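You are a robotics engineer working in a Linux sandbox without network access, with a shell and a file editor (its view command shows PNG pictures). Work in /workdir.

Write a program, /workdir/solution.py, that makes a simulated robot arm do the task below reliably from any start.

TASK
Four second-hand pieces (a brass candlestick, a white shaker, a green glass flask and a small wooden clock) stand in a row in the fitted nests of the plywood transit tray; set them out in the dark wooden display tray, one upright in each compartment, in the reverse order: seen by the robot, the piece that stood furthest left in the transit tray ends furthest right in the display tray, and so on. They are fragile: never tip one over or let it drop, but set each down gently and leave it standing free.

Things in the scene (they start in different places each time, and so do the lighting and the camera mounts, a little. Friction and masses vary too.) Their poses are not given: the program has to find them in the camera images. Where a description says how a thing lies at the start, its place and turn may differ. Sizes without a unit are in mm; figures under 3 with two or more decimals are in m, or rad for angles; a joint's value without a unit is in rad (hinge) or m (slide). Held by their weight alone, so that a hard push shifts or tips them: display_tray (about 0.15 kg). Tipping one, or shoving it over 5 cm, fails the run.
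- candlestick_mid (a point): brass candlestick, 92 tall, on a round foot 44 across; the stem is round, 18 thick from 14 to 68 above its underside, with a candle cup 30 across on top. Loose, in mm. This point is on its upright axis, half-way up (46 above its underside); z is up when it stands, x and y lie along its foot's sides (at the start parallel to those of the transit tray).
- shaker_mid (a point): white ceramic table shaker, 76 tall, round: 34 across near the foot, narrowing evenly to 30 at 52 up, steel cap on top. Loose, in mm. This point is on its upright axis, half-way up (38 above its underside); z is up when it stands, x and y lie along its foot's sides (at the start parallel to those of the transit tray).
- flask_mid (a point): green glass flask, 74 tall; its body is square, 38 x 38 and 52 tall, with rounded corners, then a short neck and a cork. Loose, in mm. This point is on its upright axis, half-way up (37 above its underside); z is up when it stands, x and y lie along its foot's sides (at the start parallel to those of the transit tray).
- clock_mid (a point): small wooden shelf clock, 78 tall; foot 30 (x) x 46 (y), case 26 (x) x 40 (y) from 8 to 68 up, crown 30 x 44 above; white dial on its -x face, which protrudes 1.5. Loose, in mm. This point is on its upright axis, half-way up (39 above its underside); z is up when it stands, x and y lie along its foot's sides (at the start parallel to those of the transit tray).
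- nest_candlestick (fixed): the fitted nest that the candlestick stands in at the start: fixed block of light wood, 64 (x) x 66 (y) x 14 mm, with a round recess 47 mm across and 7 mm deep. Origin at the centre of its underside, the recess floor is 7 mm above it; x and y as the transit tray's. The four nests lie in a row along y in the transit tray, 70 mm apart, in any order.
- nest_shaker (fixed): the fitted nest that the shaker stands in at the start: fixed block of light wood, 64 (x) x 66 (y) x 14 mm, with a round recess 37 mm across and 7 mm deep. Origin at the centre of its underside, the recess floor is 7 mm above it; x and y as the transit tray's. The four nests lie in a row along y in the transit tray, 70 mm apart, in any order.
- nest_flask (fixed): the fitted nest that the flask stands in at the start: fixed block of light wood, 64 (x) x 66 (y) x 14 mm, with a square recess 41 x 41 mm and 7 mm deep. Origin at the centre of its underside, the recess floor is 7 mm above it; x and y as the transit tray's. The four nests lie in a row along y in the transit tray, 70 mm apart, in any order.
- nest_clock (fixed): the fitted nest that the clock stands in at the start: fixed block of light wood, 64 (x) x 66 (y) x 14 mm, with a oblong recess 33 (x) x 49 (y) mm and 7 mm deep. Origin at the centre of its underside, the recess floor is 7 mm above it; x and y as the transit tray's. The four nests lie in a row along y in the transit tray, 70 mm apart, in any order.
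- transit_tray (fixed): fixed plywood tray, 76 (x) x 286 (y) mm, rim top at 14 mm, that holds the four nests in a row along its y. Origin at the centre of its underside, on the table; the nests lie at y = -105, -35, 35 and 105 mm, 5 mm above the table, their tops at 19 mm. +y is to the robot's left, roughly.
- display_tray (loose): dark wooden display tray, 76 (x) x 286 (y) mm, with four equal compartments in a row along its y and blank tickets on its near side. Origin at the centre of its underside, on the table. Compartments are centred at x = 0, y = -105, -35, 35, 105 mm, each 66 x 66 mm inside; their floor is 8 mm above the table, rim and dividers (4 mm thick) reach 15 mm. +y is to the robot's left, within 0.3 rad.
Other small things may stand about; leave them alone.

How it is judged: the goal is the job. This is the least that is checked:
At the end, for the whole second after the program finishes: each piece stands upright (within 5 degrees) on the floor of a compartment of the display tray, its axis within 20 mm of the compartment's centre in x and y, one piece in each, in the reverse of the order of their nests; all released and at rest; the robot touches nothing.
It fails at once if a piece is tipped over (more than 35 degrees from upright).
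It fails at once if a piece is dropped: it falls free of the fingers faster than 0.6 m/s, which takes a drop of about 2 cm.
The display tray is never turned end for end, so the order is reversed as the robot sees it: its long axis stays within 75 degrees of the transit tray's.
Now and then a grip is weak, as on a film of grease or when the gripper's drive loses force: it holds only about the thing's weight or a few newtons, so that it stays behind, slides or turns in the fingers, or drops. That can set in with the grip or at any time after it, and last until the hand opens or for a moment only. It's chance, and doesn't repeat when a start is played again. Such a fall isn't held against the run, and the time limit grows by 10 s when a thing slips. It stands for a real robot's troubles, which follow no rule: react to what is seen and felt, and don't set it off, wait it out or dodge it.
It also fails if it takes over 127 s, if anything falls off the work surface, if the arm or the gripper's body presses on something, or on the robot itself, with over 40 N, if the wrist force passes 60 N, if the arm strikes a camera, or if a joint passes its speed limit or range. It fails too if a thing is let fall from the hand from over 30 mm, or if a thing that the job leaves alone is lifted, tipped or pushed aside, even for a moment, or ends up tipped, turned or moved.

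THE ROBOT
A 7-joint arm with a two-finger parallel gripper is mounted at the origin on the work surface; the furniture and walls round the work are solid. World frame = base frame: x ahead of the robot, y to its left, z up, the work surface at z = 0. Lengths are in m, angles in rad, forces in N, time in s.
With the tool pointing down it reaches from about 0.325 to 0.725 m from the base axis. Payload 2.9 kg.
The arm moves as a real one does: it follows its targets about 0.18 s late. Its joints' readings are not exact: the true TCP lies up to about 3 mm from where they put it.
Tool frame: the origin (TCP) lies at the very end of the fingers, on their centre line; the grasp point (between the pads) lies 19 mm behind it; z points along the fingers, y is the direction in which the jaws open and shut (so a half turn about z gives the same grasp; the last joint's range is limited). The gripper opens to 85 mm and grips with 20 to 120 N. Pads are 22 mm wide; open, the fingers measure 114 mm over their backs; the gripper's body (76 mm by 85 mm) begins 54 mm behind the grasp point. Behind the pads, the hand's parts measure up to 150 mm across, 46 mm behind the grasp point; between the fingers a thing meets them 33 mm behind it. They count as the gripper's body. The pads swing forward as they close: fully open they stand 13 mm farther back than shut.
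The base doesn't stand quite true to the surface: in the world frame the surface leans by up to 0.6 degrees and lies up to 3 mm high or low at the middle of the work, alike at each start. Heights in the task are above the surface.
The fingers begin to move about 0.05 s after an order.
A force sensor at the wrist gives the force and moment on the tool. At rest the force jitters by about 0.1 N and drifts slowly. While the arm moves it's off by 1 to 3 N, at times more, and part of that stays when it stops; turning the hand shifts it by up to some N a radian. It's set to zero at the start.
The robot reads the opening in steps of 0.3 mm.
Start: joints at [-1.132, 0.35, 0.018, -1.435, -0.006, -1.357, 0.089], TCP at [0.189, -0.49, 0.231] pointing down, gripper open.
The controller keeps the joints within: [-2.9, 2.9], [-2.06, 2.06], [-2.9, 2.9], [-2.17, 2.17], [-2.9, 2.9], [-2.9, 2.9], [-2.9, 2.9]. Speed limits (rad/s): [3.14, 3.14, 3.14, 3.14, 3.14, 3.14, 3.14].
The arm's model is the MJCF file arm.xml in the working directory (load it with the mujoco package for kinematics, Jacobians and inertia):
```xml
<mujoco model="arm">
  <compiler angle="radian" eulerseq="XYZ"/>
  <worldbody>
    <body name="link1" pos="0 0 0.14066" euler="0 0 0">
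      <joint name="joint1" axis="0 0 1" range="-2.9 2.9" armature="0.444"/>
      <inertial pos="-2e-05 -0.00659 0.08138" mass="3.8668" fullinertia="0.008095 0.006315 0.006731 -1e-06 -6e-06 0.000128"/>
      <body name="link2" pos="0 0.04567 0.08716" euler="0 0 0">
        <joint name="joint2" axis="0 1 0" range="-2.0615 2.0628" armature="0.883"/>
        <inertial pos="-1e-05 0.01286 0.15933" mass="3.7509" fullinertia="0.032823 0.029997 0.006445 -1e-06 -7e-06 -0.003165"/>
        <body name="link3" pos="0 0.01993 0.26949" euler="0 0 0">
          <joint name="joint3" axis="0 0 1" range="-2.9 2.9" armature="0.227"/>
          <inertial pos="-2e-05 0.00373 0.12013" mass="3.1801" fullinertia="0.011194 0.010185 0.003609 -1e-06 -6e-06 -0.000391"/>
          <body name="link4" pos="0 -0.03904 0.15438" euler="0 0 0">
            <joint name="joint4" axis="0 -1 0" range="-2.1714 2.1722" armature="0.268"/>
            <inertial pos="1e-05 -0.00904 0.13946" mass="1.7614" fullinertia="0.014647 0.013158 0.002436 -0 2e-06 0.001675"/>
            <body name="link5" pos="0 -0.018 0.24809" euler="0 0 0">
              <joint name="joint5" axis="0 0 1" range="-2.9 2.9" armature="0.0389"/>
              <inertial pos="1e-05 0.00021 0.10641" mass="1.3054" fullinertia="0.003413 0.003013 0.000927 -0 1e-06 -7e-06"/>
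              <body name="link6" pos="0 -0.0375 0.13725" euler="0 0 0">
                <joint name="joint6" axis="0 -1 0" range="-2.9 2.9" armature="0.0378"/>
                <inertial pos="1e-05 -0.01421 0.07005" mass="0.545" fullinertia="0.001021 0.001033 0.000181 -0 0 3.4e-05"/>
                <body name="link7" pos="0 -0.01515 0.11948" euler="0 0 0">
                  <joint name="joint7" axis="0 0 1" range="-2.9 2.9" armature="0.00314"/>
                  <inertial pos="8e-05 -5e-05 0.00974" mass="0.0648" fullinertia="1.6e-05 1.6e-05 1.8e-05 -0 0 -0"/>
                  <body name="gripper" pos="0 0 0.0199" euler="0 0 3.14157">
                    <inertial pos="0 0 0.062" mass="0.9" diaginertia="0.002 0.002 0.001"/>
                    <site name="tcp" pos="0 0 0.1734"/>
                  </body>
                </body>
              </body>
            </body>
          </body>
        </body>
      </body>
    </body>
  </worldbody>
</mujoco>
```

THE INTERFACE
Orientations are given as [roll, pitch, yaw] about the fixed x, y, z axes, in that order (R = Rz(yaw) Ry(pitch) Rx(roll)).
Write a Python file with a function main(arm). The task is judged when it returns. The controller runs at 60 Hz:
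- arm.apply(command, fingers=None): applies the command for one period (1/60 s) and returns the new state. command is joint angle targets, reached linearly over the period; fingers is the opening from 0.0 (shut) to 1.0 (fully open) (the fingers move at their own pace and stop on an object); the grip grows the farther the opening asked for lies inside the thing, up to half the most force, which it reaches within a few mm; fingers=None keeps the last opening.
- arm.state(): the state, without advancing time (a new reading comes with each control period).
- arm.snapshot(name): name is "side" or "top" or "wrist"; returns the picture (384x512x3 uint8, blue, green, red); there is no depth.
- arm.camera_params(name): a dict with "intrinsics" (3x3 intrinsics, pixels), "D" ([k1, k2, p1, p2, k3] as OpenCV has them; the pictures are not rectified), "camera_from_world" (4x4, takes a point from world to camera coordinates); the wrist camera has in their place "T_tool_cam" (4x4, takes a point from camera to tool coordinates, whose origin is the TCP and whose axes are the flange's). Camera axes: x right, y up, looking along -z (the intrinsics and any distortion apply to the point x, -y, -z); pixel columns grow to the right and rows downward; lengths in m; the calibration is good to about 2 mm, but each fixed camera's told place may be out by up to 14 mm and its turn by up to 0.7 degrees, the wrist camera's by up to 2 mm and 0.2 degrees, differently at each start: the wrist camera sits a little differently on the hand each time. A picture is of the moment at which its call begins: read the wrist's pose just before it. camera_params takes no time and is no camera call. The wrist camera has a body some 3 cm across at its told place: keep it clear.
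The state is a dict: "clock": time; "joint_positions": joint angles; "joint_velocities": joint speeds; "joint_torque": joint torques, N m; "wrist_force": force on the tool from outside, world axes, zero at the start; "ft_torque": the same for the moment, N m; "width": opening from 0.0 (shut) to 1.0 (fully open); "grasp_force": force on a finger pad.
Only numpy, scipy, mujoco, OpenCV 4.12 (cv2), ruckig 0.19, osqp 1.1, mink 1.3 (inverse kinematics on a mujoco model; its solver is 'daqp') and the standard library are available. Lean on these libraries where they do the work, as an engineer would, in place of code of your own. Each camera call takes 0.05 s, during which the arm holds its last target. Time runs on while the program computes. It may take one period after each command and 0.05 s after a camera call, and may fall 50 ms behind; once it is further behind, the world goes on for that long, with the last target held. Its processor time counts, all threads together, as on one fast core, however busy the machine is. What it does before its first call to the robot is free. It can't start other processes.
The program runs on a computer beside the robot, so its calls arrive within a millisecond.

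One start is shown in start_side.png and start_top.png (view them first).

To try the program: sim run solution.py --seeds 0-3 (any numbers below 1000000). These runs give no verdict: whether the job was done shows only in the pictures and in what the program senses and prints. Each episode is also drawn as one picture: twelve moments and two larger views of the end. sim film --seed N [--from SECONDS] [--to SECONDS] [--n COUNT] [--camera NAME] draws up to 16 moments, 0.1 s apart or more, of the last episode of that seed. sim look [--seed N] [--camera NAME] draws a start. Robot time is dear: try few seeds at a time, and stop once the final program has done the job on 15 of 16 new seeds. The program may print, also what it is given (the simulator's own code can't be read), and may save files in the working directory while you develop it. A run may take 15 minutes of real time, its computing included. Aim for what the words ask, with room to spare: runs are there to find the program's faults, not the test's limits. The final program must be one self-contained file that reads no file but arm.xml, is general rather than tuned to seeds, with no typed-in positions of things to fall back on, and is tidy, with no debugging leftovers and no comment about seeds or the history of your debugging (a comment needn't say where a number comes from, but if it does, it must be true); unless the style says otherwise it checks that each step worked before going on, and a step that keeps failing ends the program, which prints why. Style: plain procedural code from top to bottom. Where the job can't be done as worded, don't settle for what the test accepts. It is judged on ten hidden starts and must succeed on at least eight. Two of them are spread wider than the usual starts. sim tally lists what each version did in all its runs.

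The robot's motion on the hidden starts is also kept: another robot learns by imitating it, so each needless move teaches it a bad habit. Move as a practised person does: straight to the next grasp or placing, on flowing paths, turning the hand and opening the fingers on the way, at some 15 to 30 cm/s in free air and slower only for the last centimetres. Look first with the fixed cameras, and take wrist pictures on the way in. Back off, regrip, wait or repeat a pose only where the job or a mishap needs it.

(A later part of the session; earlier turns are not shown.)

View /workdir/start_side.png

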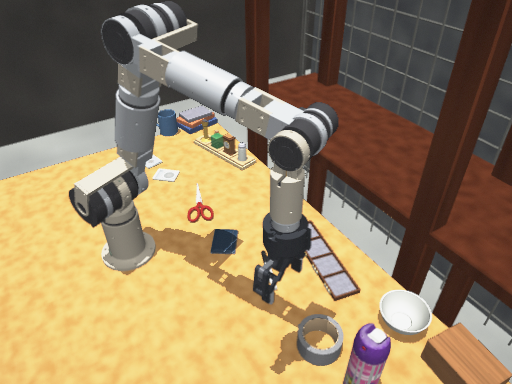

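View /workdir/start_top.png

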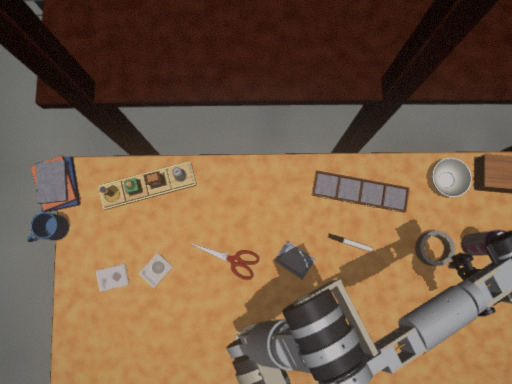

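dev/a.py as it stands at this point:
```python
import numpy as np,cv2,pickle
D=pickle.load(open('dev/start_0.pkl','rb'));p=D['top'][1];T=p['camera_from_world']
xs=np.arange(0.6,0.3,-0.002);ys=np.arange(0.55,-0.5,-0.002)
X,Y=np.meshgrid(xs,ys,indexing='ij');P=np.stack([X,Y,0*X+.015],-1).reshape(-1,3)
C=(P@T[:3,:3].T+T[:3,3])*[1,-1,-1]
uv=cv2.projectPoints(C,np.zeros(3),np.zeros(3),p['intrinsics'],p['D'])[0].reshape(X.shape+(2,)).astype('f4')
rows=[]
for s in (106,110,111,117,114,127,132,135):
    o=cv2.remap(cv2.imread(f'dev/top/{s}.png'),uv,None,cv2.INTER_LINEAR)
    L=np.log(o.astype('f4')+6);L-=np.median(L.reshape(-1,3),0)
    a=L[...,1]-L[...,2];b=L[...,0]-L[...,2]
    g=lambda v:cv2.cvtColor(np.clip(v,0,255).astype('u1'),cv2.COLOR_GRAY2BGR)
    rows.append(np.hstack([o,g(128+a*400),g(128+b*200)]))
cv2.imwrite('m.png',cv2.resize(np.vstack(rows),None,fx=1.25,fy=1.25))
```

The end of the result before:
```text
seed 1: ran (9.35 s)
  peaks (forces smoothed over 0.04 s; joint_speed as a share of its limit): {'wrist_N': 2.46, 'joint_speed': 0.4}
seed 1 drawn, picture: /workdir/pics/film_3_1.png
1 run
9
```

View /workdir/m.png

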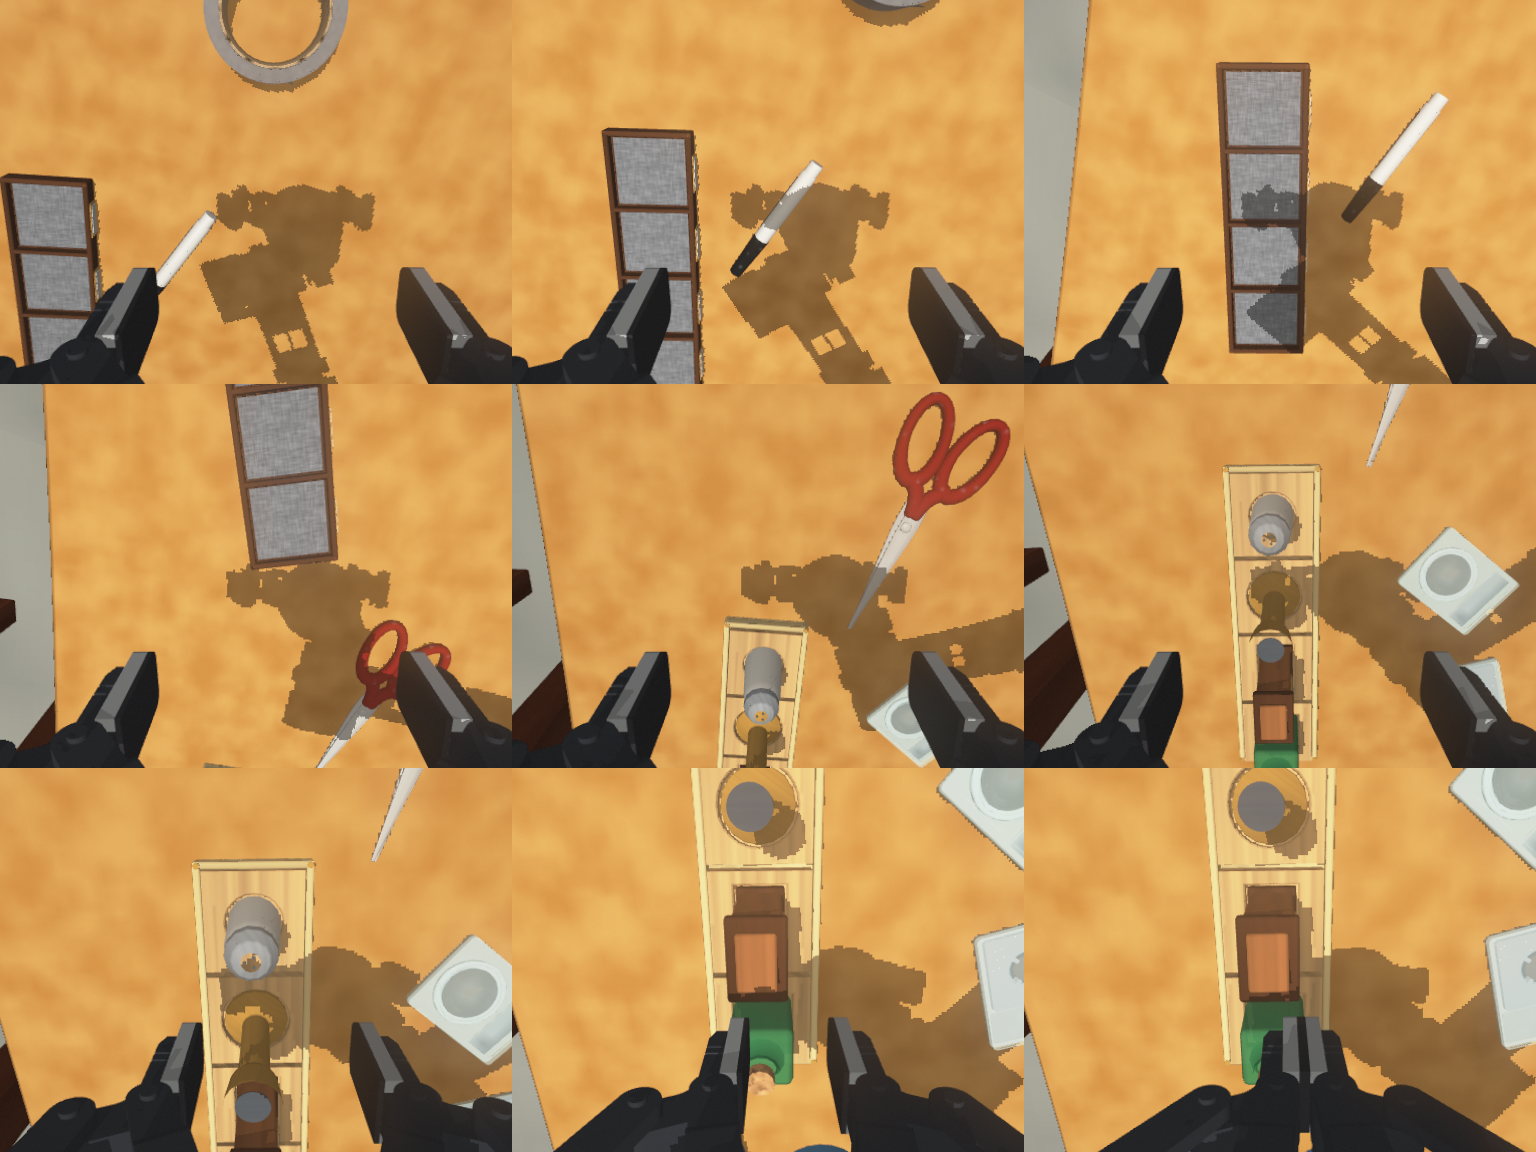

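```bash
cd /workdir; cat > dev/a.py <<'E'
import pickle,cv2,numpy as np,mujoco
np.set_printoptions(precision=4,suppress=True,linewidth=150)
cam,log,pics=pickle.load(open('dev/scout.pkl','rb'))
rows=[]
for k in (2,5,6):
    o=pics[k][1][:,170:330]
    L=np.log(o.astype('f4')+6);L-=np.median(np.log(pics[k][1].reshape(-1,3)+6.),0)
    a=L[...,1]-L[...,2];b=L[...,0]-L[...,2]
    g=lambda v:cv2.cvtColor(np.clip(v,0,255).astype('u1'),cv2.COLOR_GRAY2BGR)
    rows.append(np.hstack([o,g(128+b*300)]+([g(128+a*400)] if k==6 else [])) if k!=5 else o)
cv2.imwrite('m.png',cv2.resize(np.hstack(rows),None,fx=2,fy=2,interpolation=cv2.INTER_CUBIC))
m=mujoco.MjModel.from_xml_path('arm.xml');d=mujoco.MjData(m)
for c,q,s in log[::8]:
    d.qpos[:]=s['joint_positions'];mujoco.mj_kinematics(m,d)
    print('%.2f'%s['clock'],c[:3],d.site_xpos[0]-c[:3],s['wrist_force'].round(2),'%.3f %.1f'%(s['width'],s['grasp_force']))
print(log[-1][1]-log[-1][2]['joint_positions'])
E
python dev/a.py
```

View /workdir/m.png

```text
0.02 [ 0.1893 -0.4873  0.2256] [-0.     -0.      0.0001] [-0.03 -0.32  0.21] 1.000 0.0
0.15 [ 0.191  -0.4855  0.2255] [-0.0011 -0.0019 -0.0011] [-0.21  0.28  0.97] 1.000 0.0
0.28 [ 0.1993 -0.4765  0.2253] [-0.0082 -0.0086 -0.0025] [-0.17 -0.35  0.74] 1.000 0.0
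0.42 [ 0.2164 -0.458   0.2248] [-0.018  -0.0193 -0.0011] [-0.64 -0.26  1.11] 1.000 0.0
0.55 [ 0.2418 -0.4305  0.2241] [-0.0279 -0.0304 -0.0001] [-0.07  0.67  1.41] 1.000 0.0
0.68 [ 0.273  -0.3967  0.2232] [-0.0368 -0.0398  0.0004] [-0.79 -0.   -0.1 ] 1.000 0.0
0.87 [ 0.3063 -0.3606  0.2223] [-0.0283 -0.0326  0.0006] [-0.27  0.11  0.05] 1.000 0.0
1.00 [ 0.3375 -0.3269  0.2215] [-0.0358 -0.0399  0.0008] [-0.21 -0.51  1.61] 1.000 0.0
1.18 [ 0.3629 -0.2993  0.2208] [-0.0247 -0.0263  0.0005] [0.04 0.86 0.1 ] 1.000 0.0
1.32 [ 0.38   -0.2808  0.2203] [-0.0201 -0.0216  0.0006] [-0.4  -0.86  1.62] 1.000 0.0
1.45 [ 0.3883 -0.2719  0.22  ] [-0.0135 -0.012   0.0009] [0.99 0.57 0.46] 1.000 0.0
1.58 [ 0.39 -0.27  0.22] [-0.0049 -0.0003  0.0004] [0.04 0.83 0.23] 1.000 0.0
1.72 [ 0.39 -0.27  0.22] [-0.0019  0.0008  0.0004] [-0.12 -0.04  0.7 ] 1.000 0.0
1.85 [ 0.39 -0.27  0.22] [-0.0012 -0.      0.0002] [-0.16  0.06  1.06] 1.000 0.0
1.98 [ 0.39 -0.27  0.22] [-0.0007 -0.0002  0.    ] [-0.21 -0.02  0.85] 1.000 0.0
2.17 [ 0.39   -0.2695  0.22  ] [-0.0003 -0.0009 -0.    ] [-0.12  0.    0.66] 1.000 0.0
2.30 [ 0.3898 -0.2651  0.2198] [ 0.0002 -0.0047  0.0002] [0.05 0.09 0.72] 1.000 0.0
2.43 [ 0.3894 -0.2539  0.2194] [ 0.0017 -0.0148  0.0002] [ 0.39 -0.91  0.8 ] 1.000 0.0
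2.57 [ 0.3886 -0.2341  0.2186] [-0.0017 -0.0272  0.0002] [-0.18 -0.54  0.23] 1.000 0.0
2.70 [ 0.3875 -0.2054  0.2175] [-0.0006 -0.0366  0.0011] [-0.04 -1.26  1.41] 1.000 0.0
2.83 [ 0.386  -0.1682  0.216 ] [ 0.0015 -0.0456  0.0017] [ 0.2  -0.67  1.14] 1.000 0.0
2.97 [ 0.3843 -0.1238  0.2143] [ 0.0028 -0.0545  0.0023] [-1.04 -0.55  0.83] 1.000 0.0
3.10 [ 0.3823 -0.0741  0.2123] [ 0.0039 -0.0615  0.0028] [-0.12 -0.79  0.41] 1.000 0.0
3.23 [ 0.3803 -0.0216  0.2103] [ 0.0049 -0.066   0.0031] [ 0.45  0.09 -0.52] 1.000 0.0
3.42 [0.3782 0.0312 0.2082] [ 0.0052 -0.0533  0.003 ] [ 0.89 -1.05  1.95] 1.000 0.0
3.55 [0.3762 0.0818 0.2062] [ 0.0042 -0.0663  0.0031] [-0.62 -1.96 -0.38] 1.000 0.0
3.68 [0.3744 0.1277 0.2044] [ 0.0028 -0.0608  0.003 ] [-0.49 -0.28 -1.14] 1.000 0.0
3.87 [0.3729 0.1668 0.2029] [-0.0005 -0.035   0.0016] [-0.43  1.05 -0.27] 1.000 0.0
4.00 [0.3717 0.1978 0.2017] [-0.0017 -0.0349  0.0015] [-0.63  0.13  0.04] 1.000 0.0
4.13 [0.3708 0.2198 0.2008] [-0.0024 -0.0273  0.0013] [-0.08  0.55  0.88] 1.000 0.0
4.27 [0.3703 0.233  0.2003] [-0.003  -0.017   0.0009] [0.38 0.01 0.82] 1.000 0.0
4.40 [0.37   0.2389 0.2   ] [-0.0029 -0.0074  0.0006] [-0.56  0.57  1.45] 1.000 0.0
4.53 [0.37 0.24 0.2 ] [-0.0018 -0.0018  0.0003] [-0.09  0.16  0.76] 1.000 0.0
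4.67 [0.37 0.24 0.2 ] [-0.0008 -0.0002  0.0001] [-0.25 -0.28  0.65] 1.000 0.0
4.80 [0.37 0.24 0.2 ] [-0.0002 -0.0001  0.    ] [-0.24  0.    0.87] 1.000 0.0
4.93 [0.37 0.24 0.2 ] [ 0.     -0.0002 -0.    ] [-0.38 -0.15  0.86] 1.000 0.0
5.12 [0.3703 0.24   0.1962] [-0.0002 -0.0002  0.0037] [-0.31 -0.2   0.96] 0.908 0.0
5.25 [0.3717 0.24   0.1757] [-0.0005  0.0005  0.0218] [-0.11  0.36  1.29] 0.692 0.0
5.38 [0.3737 0.24   0.1477] [-0.0008  0.0012  0.0327] [-0.7  -0.71  0.31] 0.649 0.0
5.52 [0.3749 0.24   0.1315] [-0.0009  0.0019  0.025 ] [-0.46  0.16  1.09] 0.649 0.0
5.65 [0.375 0.24  0.13 ] [-0.0003  0.0017  0.0095] [ 0.18  0.08 -0.37] 0.649 0.0
5.78 [0.375 0.24  0.13 ] [0.0002 0.0009 0.0031] [-0.16 -0.06  0.37] 0.649 0.0
5.92 [0.375 0.24  0.13 ] [0.0004 0.0002 0.0012] [-0.53 -0.03  0.6 ] 0.649 0.0
6.10 [0.375  0.2402 0.13  ] [ 0.0004 -0.0006  0.0004] [-0.43  0.    0.91] 0.649 0.0
6.23 [0.3753 0.2485 0.13  ] [ 0.0001 -0.009  -0.    ] [-0.43 -0.01  0.91] 0.436 0.0
6.37 [0.3762 0.2733 0.13  ] [ 0.0001 -0.0306 -0.0021] [-1.19 -0.51 -0.03] 0.351 0.0
6.50 [0.3775 0.31   0.13  ] [ 0.0012 -0.0463 -0.0011] [-0.13 -1.48  0.23] 0.351 0.0
6.63 [0.3788 0.3467 0.13  ] [-0.0017 -0.045  -0.0012] [-0.2  -0.73  0.95] 0.351 0.0
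6.77 [0.3797 0.3715 0.13  ] [-0.0036 -0.0327 -0.0013] [-0.92  0.3   1.1 ] 0.351 0.0
6.90 [0.38   0.3798 0.13  ] [-0.0036 -0.0132 -0.0017] [-0.35  0.56  0.3 ] 0.351 0.0
7.03 [0.38 0.38 0.13] [-0.003  -0.0019 -0.0015] [-0.2   0.29  0.65] 0.351 0.0
7.17 [0.38 0.38 0.13] [-0.0007 -0.0004 -0.0005] [-0.5   0.14  0.61] 0.351 0.0
7.30 [0.38 0.38 0.13] [-0.0001 -0.0001 -0.0002] [-0.48 -0.34  0.56] 0.351 0.0
7.48 [0.38 0.38 0.13] [ 0.0001 -0.0001 -0.    ] [-0.49 -0.18  0.77] 0.308 0.0
7.62 [0.38 0.38 0.13] [ 0.0001 -0.0001  0.    ] [-0.58 -0.12  0.64] 0.079 0.0
7.75 [0.38 0.38 0.13] [ 0.0001 -0.      0.    ] [-0.45 -0.36  0.88] 0.000 0.0
7.88 [0.38 0.38 0.13] [ 0.  0. -0.] [-0.43 -0.23  0.81] 0.000 0.0
[ 0.      0.     -0.0001  0.      0.0001 -0.     -0.0003]
```

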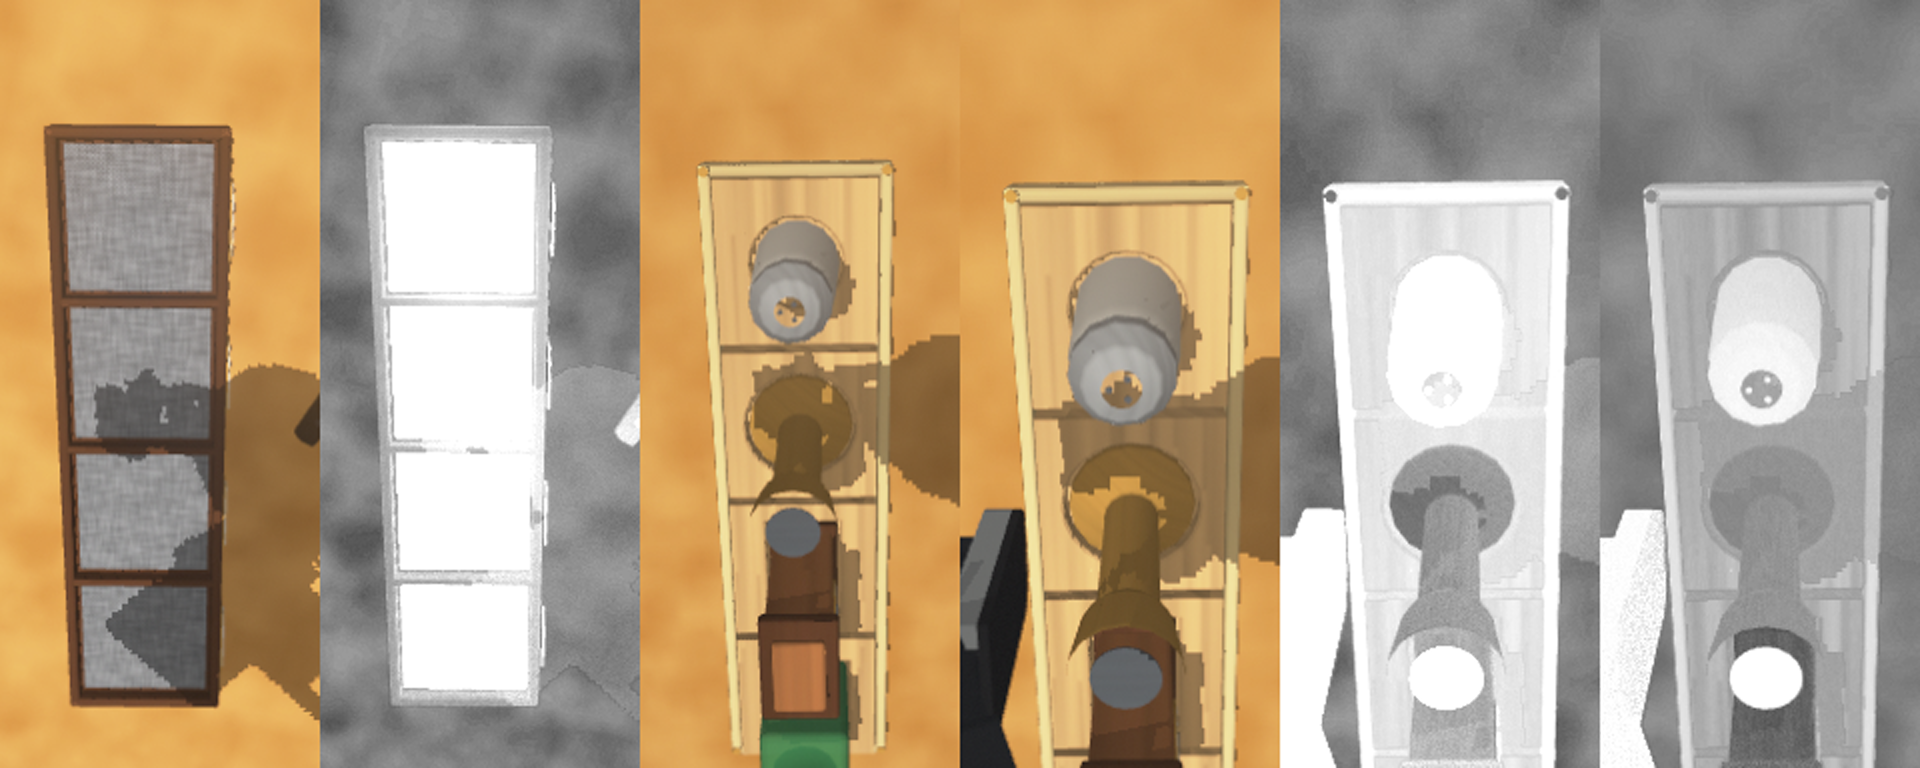

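```bash
cd /workdir; cat > dev/p1_head.py <<'E'
"""Move four pieces from the transit tray to the display tray, in reverse order.

The top camera gives the rough poses of both trays and the order of the pieces.
Wrist pictures taken on the way refine the poses, and each piece is set down by touch.
Poses are [x, y, z, yaw] in the world frame; the hand always points down.
"""
from itertools import permutations
from types import SimpleNamespace

import cv2
import mink
import mujoco
import numpy as np
import ruckig
from scipy.optimize import least_squares
from scipy.spatial.transform import Rotation

cv2.setNumThreads(1)

# ---------------------------------------------------------------- the things

TRAY_HALF = np.array([0.038, 0.143])
SLOTS = (-0.105, -0.035, 0.035, 0.105)      # along a tray, from the robot's right to its left
NEST_FLOOR, NEST_TOP, TRANSIT_RIM = 0.012, 0.019, 0.014
DISPLAY_FLOOR, DISPLAY_RIM, COMPARTMENT_HALF = 0.008, 0.015, 0.033

# grip: height of the finger tips above the underside; width: across the jaws there;
# tint: log(green/red) and log(blue/red) in the top picture, less the table's.
PIECES = {
    "candlestick": SimpleNamespace(height=0.092, grip=0.054, width=0.030, tint=(0.08, 0.0)),
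    "shaker": SimpleNamespace(height=0.076, grip=0.040, width=0.031, tint=(0.25, 0.65)),
    "flask": SimpleNamespace(height=0.074, grip=0.029, width=0.038, tint=(0.70, 0.55)),
    "clock": SimpleNamespace(height=0.078, grip=0.042, width=0.030, tint=(-0.18, 0.0)),
}


def fail(reason):
    raise RuntimeError(reason)


def to_world(pose, points):
    c, s = np.cos(pose[3]), np.sin(pose[3])
    return np.asarray(points) @ np.array([[c, s, 0], [-s, c, 0], [0, 0, 1]]) + pose[:3]


def to_local(pose, points):
    c, s = np.cos(pose[3]), np.sin(pose[3])
    return (np.asarray(points) - pose[:3]) @ np.array([[c, -s, 0], [s, c, 0], [0, 0, 1]])


def slot_pose(tray, slot, floor):
    return np.append(to_world(tray, [0, SLOTS[slot], floor]), tray[3])


def raised(pose, height):
    return pose + [0, 0, height, 0]

E
cat > dev/p2_vision.py <<'E'

# ---------------------------------------------------------------- vision

GREEN, BLUE, BRIGHT = range(3)              # channels of a view: log g/r, log b/r, log brightness
LOG = np.log(np.arange(256, dtype=np.float32) + 6)
TO_CHANNELS = np.array([[0, 1, -1], [1, 0, -1], [1 / 3, 1 / 3, 1 / 3]])


def make_view(picture, params, camera_from_world):
    """A picture as colour ratios, which shadows hardly change, with its camera's geometry."""
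    colour = cv2.transform(cv2.LUT(picture, LOG), TO_CHANNELS)
    return SimpleNamespace(colour=cv2.GaussianBlur(colour, (3, 3), 0.6),
                           K=params["intrinsics"], D=params["D"],
                           T=np.diag([1, -1, -1, 1]) @ camera_from_world,
                           eye=np.linalg.inv(camera_from_world)[:3, 3])


def project(view, points):
    """Pixels of world points. Unlike cv2.projectPoints it spends no time on Jacobians."""
    p = points @ view.T[:3, :3].T + view.T[:3, 3]
    x, y = p[..., 0] / p[..., 2], p[..., 1] / p[..., 2]
    k1, k2, p1, p2, k3 = view.D
    r2 = x * x + y * y
    radial = 1 + r2 * (k1 + r2 * (k2 + r2 * k3))
    u = x * radial + 2 * p1 * x * y + p2 * (r2 + 2 * x * x)
    v = y * radial + 2 * p2 * x * y + p1 * (r2 + 2 * y * y)
    return np.stack([view.K[0, 0] * u + view.K[0, 2], view.K[1, 1] * v + view.K[1, 2]], -1)


def sample(view, pixels):
    """Colours at a 2-D array of pixels; NaN outside the picture."""
    return cv2.remap(view.colour, pixels.astype(np.float32), None, cv2.INTER_LINEAR,
                     borderValue=(np.nan,) * 3)


def box_edges(eye, centre_y, half, low, high, hollow, colour_step):
    """The visible outline of a box or a box-shaped hollow, as rows of
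    point, outward normal and the step in colour from outside to inside."""
    rows = []
    for axis, sign in ((0, -1), (0, 1), (1, -1), (1, 1)):
        normal = np.eye(3)[axis] * sign
        span = half[1 - axis] - 0.006
        along = np.linspace(-span, span, int(span / 0.004))
        points = normal * half[axis] + np.outer(along, np.eye(3)[1 - axis]) + [0, centre_y, 0]
        eye_outside = (eye - points[0]) @ normal > 0
        points[:, 2] = low if eye_outside != hollow else high
        rows += [np.concatenate([point, normal, colour_step]) for point in points]
    return np.array(rows)


def transit_edges(eye):
    return box_edges(eye, 0, TRAY_HALF, 0, TRANSIT_RIM, False, [0, 0.12, 0])


def display_edges(eye):
    felt = [box_edges(eye, y, [COMPARTMENT_HALF] * 2, DISPLAY_FLOOR, DISPLAY_RIM, True, [0, 0.4, 0])
            for y in SLOTS]
    return np.vstack(felt + [box_edges(eye, 0, TRAY_HALF, 0, DISPLAY_RIM, False, [0, 0, -0.4])])


def in_steps(colours, edges):
    """Colours (edge, sample, channel) in units of each edge's expected step."""
    step = edges[:, 6:]
    return np.einsum("esc,ec->es", colours, step / (step ** 2).sum(1, keepdims=True))


def search_tray(view, pose, edges_of, reach):
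    """The level shift of a tray, within reach, that best puts its edges on those of the picture."""
    edges = edges_of(to_local(pose, view.eye))[::2]
    steps = np.arange(-reach, reach + 1e-6, 0.003)
    shifts = np.stack(np.meshgrid(steps, steps, [0]), -1).reshape(-1, 3)
    inside, outside = (
        sample(view, project(view, to_world(pose, edges[:, :3] + gap * edges[:, 3:6])[:, None] + shifts))
        for gap in (-0.0025, 0.0025))
    score = np.nan_to_num(np.clip(in_steps(inside - outside, edges), -1, 1)).sum(0)
    return pose + np.append(shifts[score.argmax()], 0)


def fit_tray(view, guess, edges_of, spread):
    """Fit a tray's edges to the picture, near a guess that is good to about spread.
    Returns the pose and the share of the edge points in view that agree with it."""
    pose = guess
    edges = edges_of(to_local(pose, view.eye))
    for reach in (0.007, 0.004):
        offsets = np.linspace(-reach, reach, 29)
        across = edges[:, None, :3] + offsets[:, None] * edges[:, None, 3:6]
        pixels = project(view, to_world(pose, across))
        profile = in_steps(sample(view, pixels), edges)
        in_view = np.isfinite(profile).all(1)
        fall = np.nan_to_num(profile[:, :-6] - profile[:, 6:])
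        peak = fall.max(1, keepdims=True)
        found = in_view & (peak[:, 0] > 0.35)
        if found.sum() < 20:
            return guess, 0.0
        near_peak = np.abs(np.arange(fall.shape[1]) - fall.argmax(1)[:, None]) <= 6
        weight = (np.clip(fall - 0.6 * peak, 0, None) * near_peak)[found]
        seen = np.einsum("es,esc->ec", weight / weight.sum(1, keepdims=True), pixels[found, 3:-3])
        points, normals = edges[found, :3], edges[found, 3:6]
        tangent = (project(view, to_world(pose, points + 1e-3 * np.cross(normals, [0, 0, 1])))
                   - project(view, to_world(pose, points)))
        normal = tangent[:, ::-1] * [1, -1] / np.linalg.norm(tangent, axis=1, keepdims=True)

        def misfit(p):
            errors = ((project(view, to_world(p, points)) - seen) * normal).sum(1)
            return np.concatenate([errors, (p - guess) / spread])

        result = least_squares(misfit, pose, loss="soft_l1", f_scale=0.5, x_scale=1e-3, max_nfev=8)
        pose = result.x
    return pose, (np.abs(result.fun[:-4]) < 1.5).sum() / in_view.sum()


def survey(view):
    """Rough poses of both trays, and the pieces' names by slot, from the top picture."""
    cell = 0.003
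    grid = np.stack(np.meshgrid(np.arange(0.2, 0.72, cell), np.arange(-0.72, 0.72, cell),
                                [DISPLAY_RIM], indexing="ij"), -1)[:, :, 0]
    plan = sample(view, project(view, grid))
    wood = plan[plan[..., BLUE] < np.nanpercentile(plan[..., BLUE], 45)]
    table = np.median(wood, axis=0)
    tint = np.nan_to_num(plan - table)
    yaws = np.arange(-0.56, 0.57, 0.035)
    spread = np.array([0.02, 0.02, 1e-5, 0.1])

    # The display tray: four grey squares in a row, on a ground that isn't grey.
    grey = np.clip(tint[..., BLUE], 0, 0.6).astype(np.float32)
    patch = np.stack(np.meshgrid(np.arange(-42, 43), np.arange(-56, 57), [0], indexing="ij"), -1)[:, :, 0]
    matches = []
    for yaw in yaws:
        x, y, _ = np.moveaxis(to_local(np.array([0, 0, 0, yaw]), patch * cell), -1, 0)
        felt = (np.abs(x) < COMPARTMENT_HALF) & (np.abs(y[..., None] - SLOTS).min(-1) < COMPARTMENT_HALF)
        around = (np.abs(x) < TRAY_HALF[0] + 0.012) & (np.abs(y) < TRAY_HALF[1] + 0.012) & ~felt
        score = cv2.filter2D(grey, -1, (felt / felt.sum() - around / around.sum()).astype(np.float32))
        matches.append((score.max(), *grid.reshape(-1, 3)[score.argmax(), :2], 0, yaw))
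    display, agreement = fit_tray(view, np.array(max(matches)[1:]), display_edges, spread)
    if agreement < 0.4:
        fail("the display tray is not to be seen in the top picture")

    # The transit tray: a row of four places through the green flask, with the tints of the pieces.
    green = (tint[..., GREEN] - 0.5 * tint[..., BLUE] > 0.3) & (tint[..., BRIGHT] > -1.3)
    green = cv2.GaussianBlur(green.astype(np.float32), (0, 0), 0.012 / cell)
    spot = grid.reshape(-1, 3)[green.argmax()]
    mid_height = NEST_FLOOR + 0.04
    flask = view.eye + (spot - view.eye) * (mid_height - view.eye[2]) / (spot[2] - view.eye[2])
    disc = np.stack(np.meshgrid(*[np.linspace(-0.012, 0.012, 7)] * 2, [0]), -1).reshape(-1, 3)
    places = np.array([[0, y, mid_height] for y in SLOTS])[:, None] + disc
    matches = []
    for yaw in yaws:
        for slot, y in enumerate(SLOTS):
            pose = np.append(to_world(np.append(flask, yaw), [0, -y, -mid_height]), yaw)
            tints = np.nan_to_num(sample(view, project(view, to_world(pose, places))) - table).mean(1)[:, :2]
            for order in permutations(PIECES):
                if order[slot] == "flask":
                    error = (tints - [PIECES[name].tint for name in order]) * [2, 1]
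                    matches.append(((error ** 2).sum(), slot, pose, order))
    matches.sort(key=lambda match: match[0])
    rows = []
    for slot in range(4):
        error, _, pose, order = next(match for match in matches if match[1] == slot)
        pose, agreement = fit_tray(view, search_tray(view, pose, transit_edges, 0.009), transit_edges, spread)
        rows.append((agreement - error, agreement, pose, order))
    _, agreement, transit, order = max(rows, key=lambda row: row[0])
    if agreement < 0.4:
        fail("the transit tray is not to be seen in the top picture")
    return transit, display, order

E
cat > dev/t_top.py <<'E'
import pickle,time,glob
exec(open('dev/p1_head.py').read()+open('dev/p2_vision.py').read().replace("    _, agreement, transit, order = max","    print(np.round(sorted([r[0] for r in rows])[-2:],2),round(max(rows,key=lambda r:r[0])[1],2),end=' ')\n    _, agreement, transit, order = max"))
np.set_printoptions(precision=3,suppress=True,linewidth=150)
p=pickle.load(open('dev/start_0.pkl','rb'))['top'][1]
outs=[]
for f in sorted(glob.glob('dev/top/*.png')):
    im=cv2.imread(f);t=time.process_time();v=make_view(im,p,p['camera_from_world'])
    try: tr,di,order=survey(v)
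    except RuntimeError as e: print(f,e);outs.append(im[135:255,20:500]);continue
    print(f,tr,di,[o[:2] for o in order],'%.2f'%(time.process_time()-t))
    for pose,c in((tr,(255,0,0)),(di,(0,255,0))):
        cv2.polylines(im,[(project(v,to_world(pose,np.array([[1,1,1],[1,-1,1],[-1,-1,1],[-1,1,1]])*[.038,.143,.014]))*16).astype('i4')],True,c,1,cv2.LINE_AA,4)
    for k,n in enumerate(order): cv2.putText(im,n[:2],tuple(project(v,to_world(tr,[-.075,SLOTS[k]+.025,0])).astype(int)),0,.4,(0,0,0))
    outs.append(im[135:255,20:500])
cv2.imwrite('m.png',np.vstack([np.hstack(outs[i*4:i*4+4]) for i in range(len(outs)//4)]))
E
OMP_NUM_THREADS=1 python dev/t_top.py
```

View /workdir/m.png

```text
[-1.63 -1.5 ] 0.0 dev/top/100.png the transit tray is not to be seen in the top picture
[0.49 0.85] 0.99 dev/top/101.png [ 0.391  0.231 -0.    -0.117] [ 0.454 -0.266 -0.     0.01 ] ['cl', 'sh', 'fl', 'ca'] 0.30
[-1.48 -1.44] 0.0 dev/top/102.png the transit tray is not to be seen in the top picture
[0.25 0.51] 0.69 dev/top/103.png [ 0.381  0.185 -0.     0.073] [ 0.434 -0.22  -0.     0.18 ] ['cl', 'sh', 'fl', 'ca'] 0.25
[0.49 0.73] 1.0 dev/top/104.png [ 0.493 -0.081  0.    -0.056] [ 0.417  0.193 -0.    -0.217] ['sh', 'ca', 'fl', 'cl'] 0.26
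[-1.42 -1.  ] 0.43 dev/top/105.png [ 0.239 -0.613  0.    -0.296] [ 0.456  0.231 -0.     0.016] ['fl', 'ca', 'sh', 'cl'] 0.22
[0.23 0.82] 1.0 dev/top/106.png [ 0.433  0.216 -0.    -0.208] [ 0.417 -0.206 -0.    -0.057] ['sh', 'ca', 'cl', 'fl'] 0.23
[0.36 0.59] 0.69 dev/top/107.png [ 0.452 -0.36  -0.     0.276] [ 0.417  0.145 -0.     0.133] ['ca', 'fl', 'cl', 'sh'] 0.21
[0.41 0.85] 0.98 dev/top/108.png [ 0.404 -0.354 -0.     0.186] [ 0.442  0.126 -0.    -0.126] ['ca', 'cl', 'fl', 'sh'] 0.21
[0.34 0.76] 0.95 dev/top/109.png [ 0.357  0.301 -0.    -0.033] [ 0.357 -0.179 -0.    -0.129] ['fl', 'sh', 'ca', 'cl'] 0.22
[0.29 0.42] 0.62 dev/top/110.png [ 0.472  0.25  -0.     0.059] [ 0.382 -0.112 -0.    -0.044] ['cl', 'ca', 'sh', 'fl'] 0.21
[0.51 0.82] 1.0 dev/top/111.png [ 0.421 -0.181  0.     0.267] [ 0.43   0.245 -0.     0.094] ['fl', 'sh', 'cl', 'ca'] 0.25
[0.04 0.18] 0.54 dev/top/112.png [ 0.447 -0.323 -0.    -0.159] [ 0.406  0.207 -0.    -0.272] ['ca', 'fl', 'cl', 'sh'] 0.21
[-1.19 -1.17] 0.37 dev/top/113.png the transit tray is not to be seen in the top picture
[-1.44 -1.41] 0.0 dev/top/114.png the transit tray is not to be seen in the top picture
[-1.41 -1.4 ] 0.0 dev/top/115.png the transit tray is not to be seen in the top picture
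[-1.67 -1.61] 0.0 dev/top/116.png the transit tray is not to be seen in the top picture
[0.15 0.75] 0.9 dev/top/117.png [ 0.474 -0.29  -0.    -0.111] [ 0.486  0.279 -0.    -0.117] ['sh', 'fl', 'ca', 'cl'] 0.23
[0.47 0.6 ] 0.74 dev/top/118.png [ 0.388  0.244 -0.     0.225] [ 0.436 -0.264 -0.    -0.194] ['cl', 'fl', 'sh', 'ca'] 0.22
[0.23 0.84] 1.0 dev/top/119.png [ 0.46  -0.315 -0.    -0.262] [ 0.378  0.345 -0.    -0.19 ] ['fl', 'ca', 'cl', 'sh'] 0.22
[0.55 0.8 ] 0.94 dev/top/120.png [ 0.441 -0.231 -0.    -0.081] [ 0.436  0.168 -0.     0.073] ['cl', 'fl', 'sh', 'ca'] 0.23
[-1.69 -1.49] 0.0 dev/top/121.png the transit tray is not to be seen in the top picture
[-1.4 -1.2] 0.36 dev/top/122.png the transit tray is not to be seen in the top picture
[0.49 0.86] 1.0 dev/top/123.png [ 0.473  0.175 -0.    -0.161] [ 0.375 -0.286 -0.    -0.215] ['cl', 'ca', 'fl', 'sh'] 0.23
[0.44 0.8 ] 0.96 dev/top/124.png [ 0.34   0.334 -0.     0.043] [ 0.385 -0.181 -0.     0.133] ['cl', 'ca', 'sh', 'fl'] 0.23
[-1.56 -1.43] 0.31 dev/top/125.png the transit tray is not to be seen in the top picture
[0.55 0.86] 1.0 dev/top/126.png [ 0.414 -0.236 -0.     0.243] [ 0.351  0.292 -0.     0.263] ['fl', 'cl', 'sh', 'ca'] 0.21
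[-1.44 -1.21] 0.36 dev/top/127.png the transit tray is not to be seen in the top picture
[0.49 0.8 ] 1.0 dev/top/128.png [ 0.37   0.262 -0.     0.195] [ 0.472 -0.237 -0.    -0.05 ] ['ca', 'sh', 'cl', 'fl'] 0.34
[0.49 0.86] 1.0 dev/top/129.png [ 0.457  0.148 -0.    -0.126] [ 0.356 -0.212 -0.     0.173] ['cl', 'sh', 'ca', 'fl'] 0.28
[0.09 0.4 ] 0.6 dev/top/130.png [ 0.479  0.055 -0.    -0.025] [ 0.403 -0.198 -0.    -0.049] ['ca', 'fl', 'sh', 'cl'] 0.21
[0.4  0.64] 0.93 dev/top/131.png [ 0.404 -0.183 -0.     0.007] [ 0.481  0.211 -0.    -0.24 ] ['cl', 'ca', 'fl', 'sh'] 0.27
[0.08 0.81] 0.95 dev/top/132.png [ 0.473  0.244 -0.     0.184] [ 0.465 -0.257 -0.     0.164] ['fl', 'ca', 'cl', 'sh'] 0.35
[0.45 0.83] 1.0 dev/top/133.png [ 0.401 -0.211 -0.     0.209] [ 0.396  0.318 -0.     0.041] ['sh', 'fl', 'cl', 'ca'] 0.34
[0.11 0.33] 0.56 dev/top/134.png [ 0.444  0.06  -0.     0.045] [ 0.416 -0.226 -0.     0.143] ['ca', 'fl', 'cl', 'sh'] 0.28
[0.41 0.65] 0.85 dev/top/135.png [ 0.416 -0.233 -0.    -0.037] [ 0.468  0.197 -0.     0.235] ['cl', 'fl', 'ca', 'sh'] 0.30
[0.48 0.7 ] 0.86 dev/top/136.png [ 0.472 -0.187 -0.    -0.224] [ 0.431  0.28  -0.    -0.118] ['sh', 'fl', 'ca', 'cl'] 0.32
[0.51 0.76] 0.86 dev/top/137.png [ 0.47  -0.32  -0.    -0.103] [ 0.44   0.218 -0.     0.069] ['ca', 'fl', 'sh', 'cl'] 0.26
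[-1.65 -1.56] 0.0 dev/top/138.png the transit tray is not to be seen in the top picture
[-1.15 -1.12] 0.38 dev/top/139.png the transit tray is not to be seen in the top picture
```

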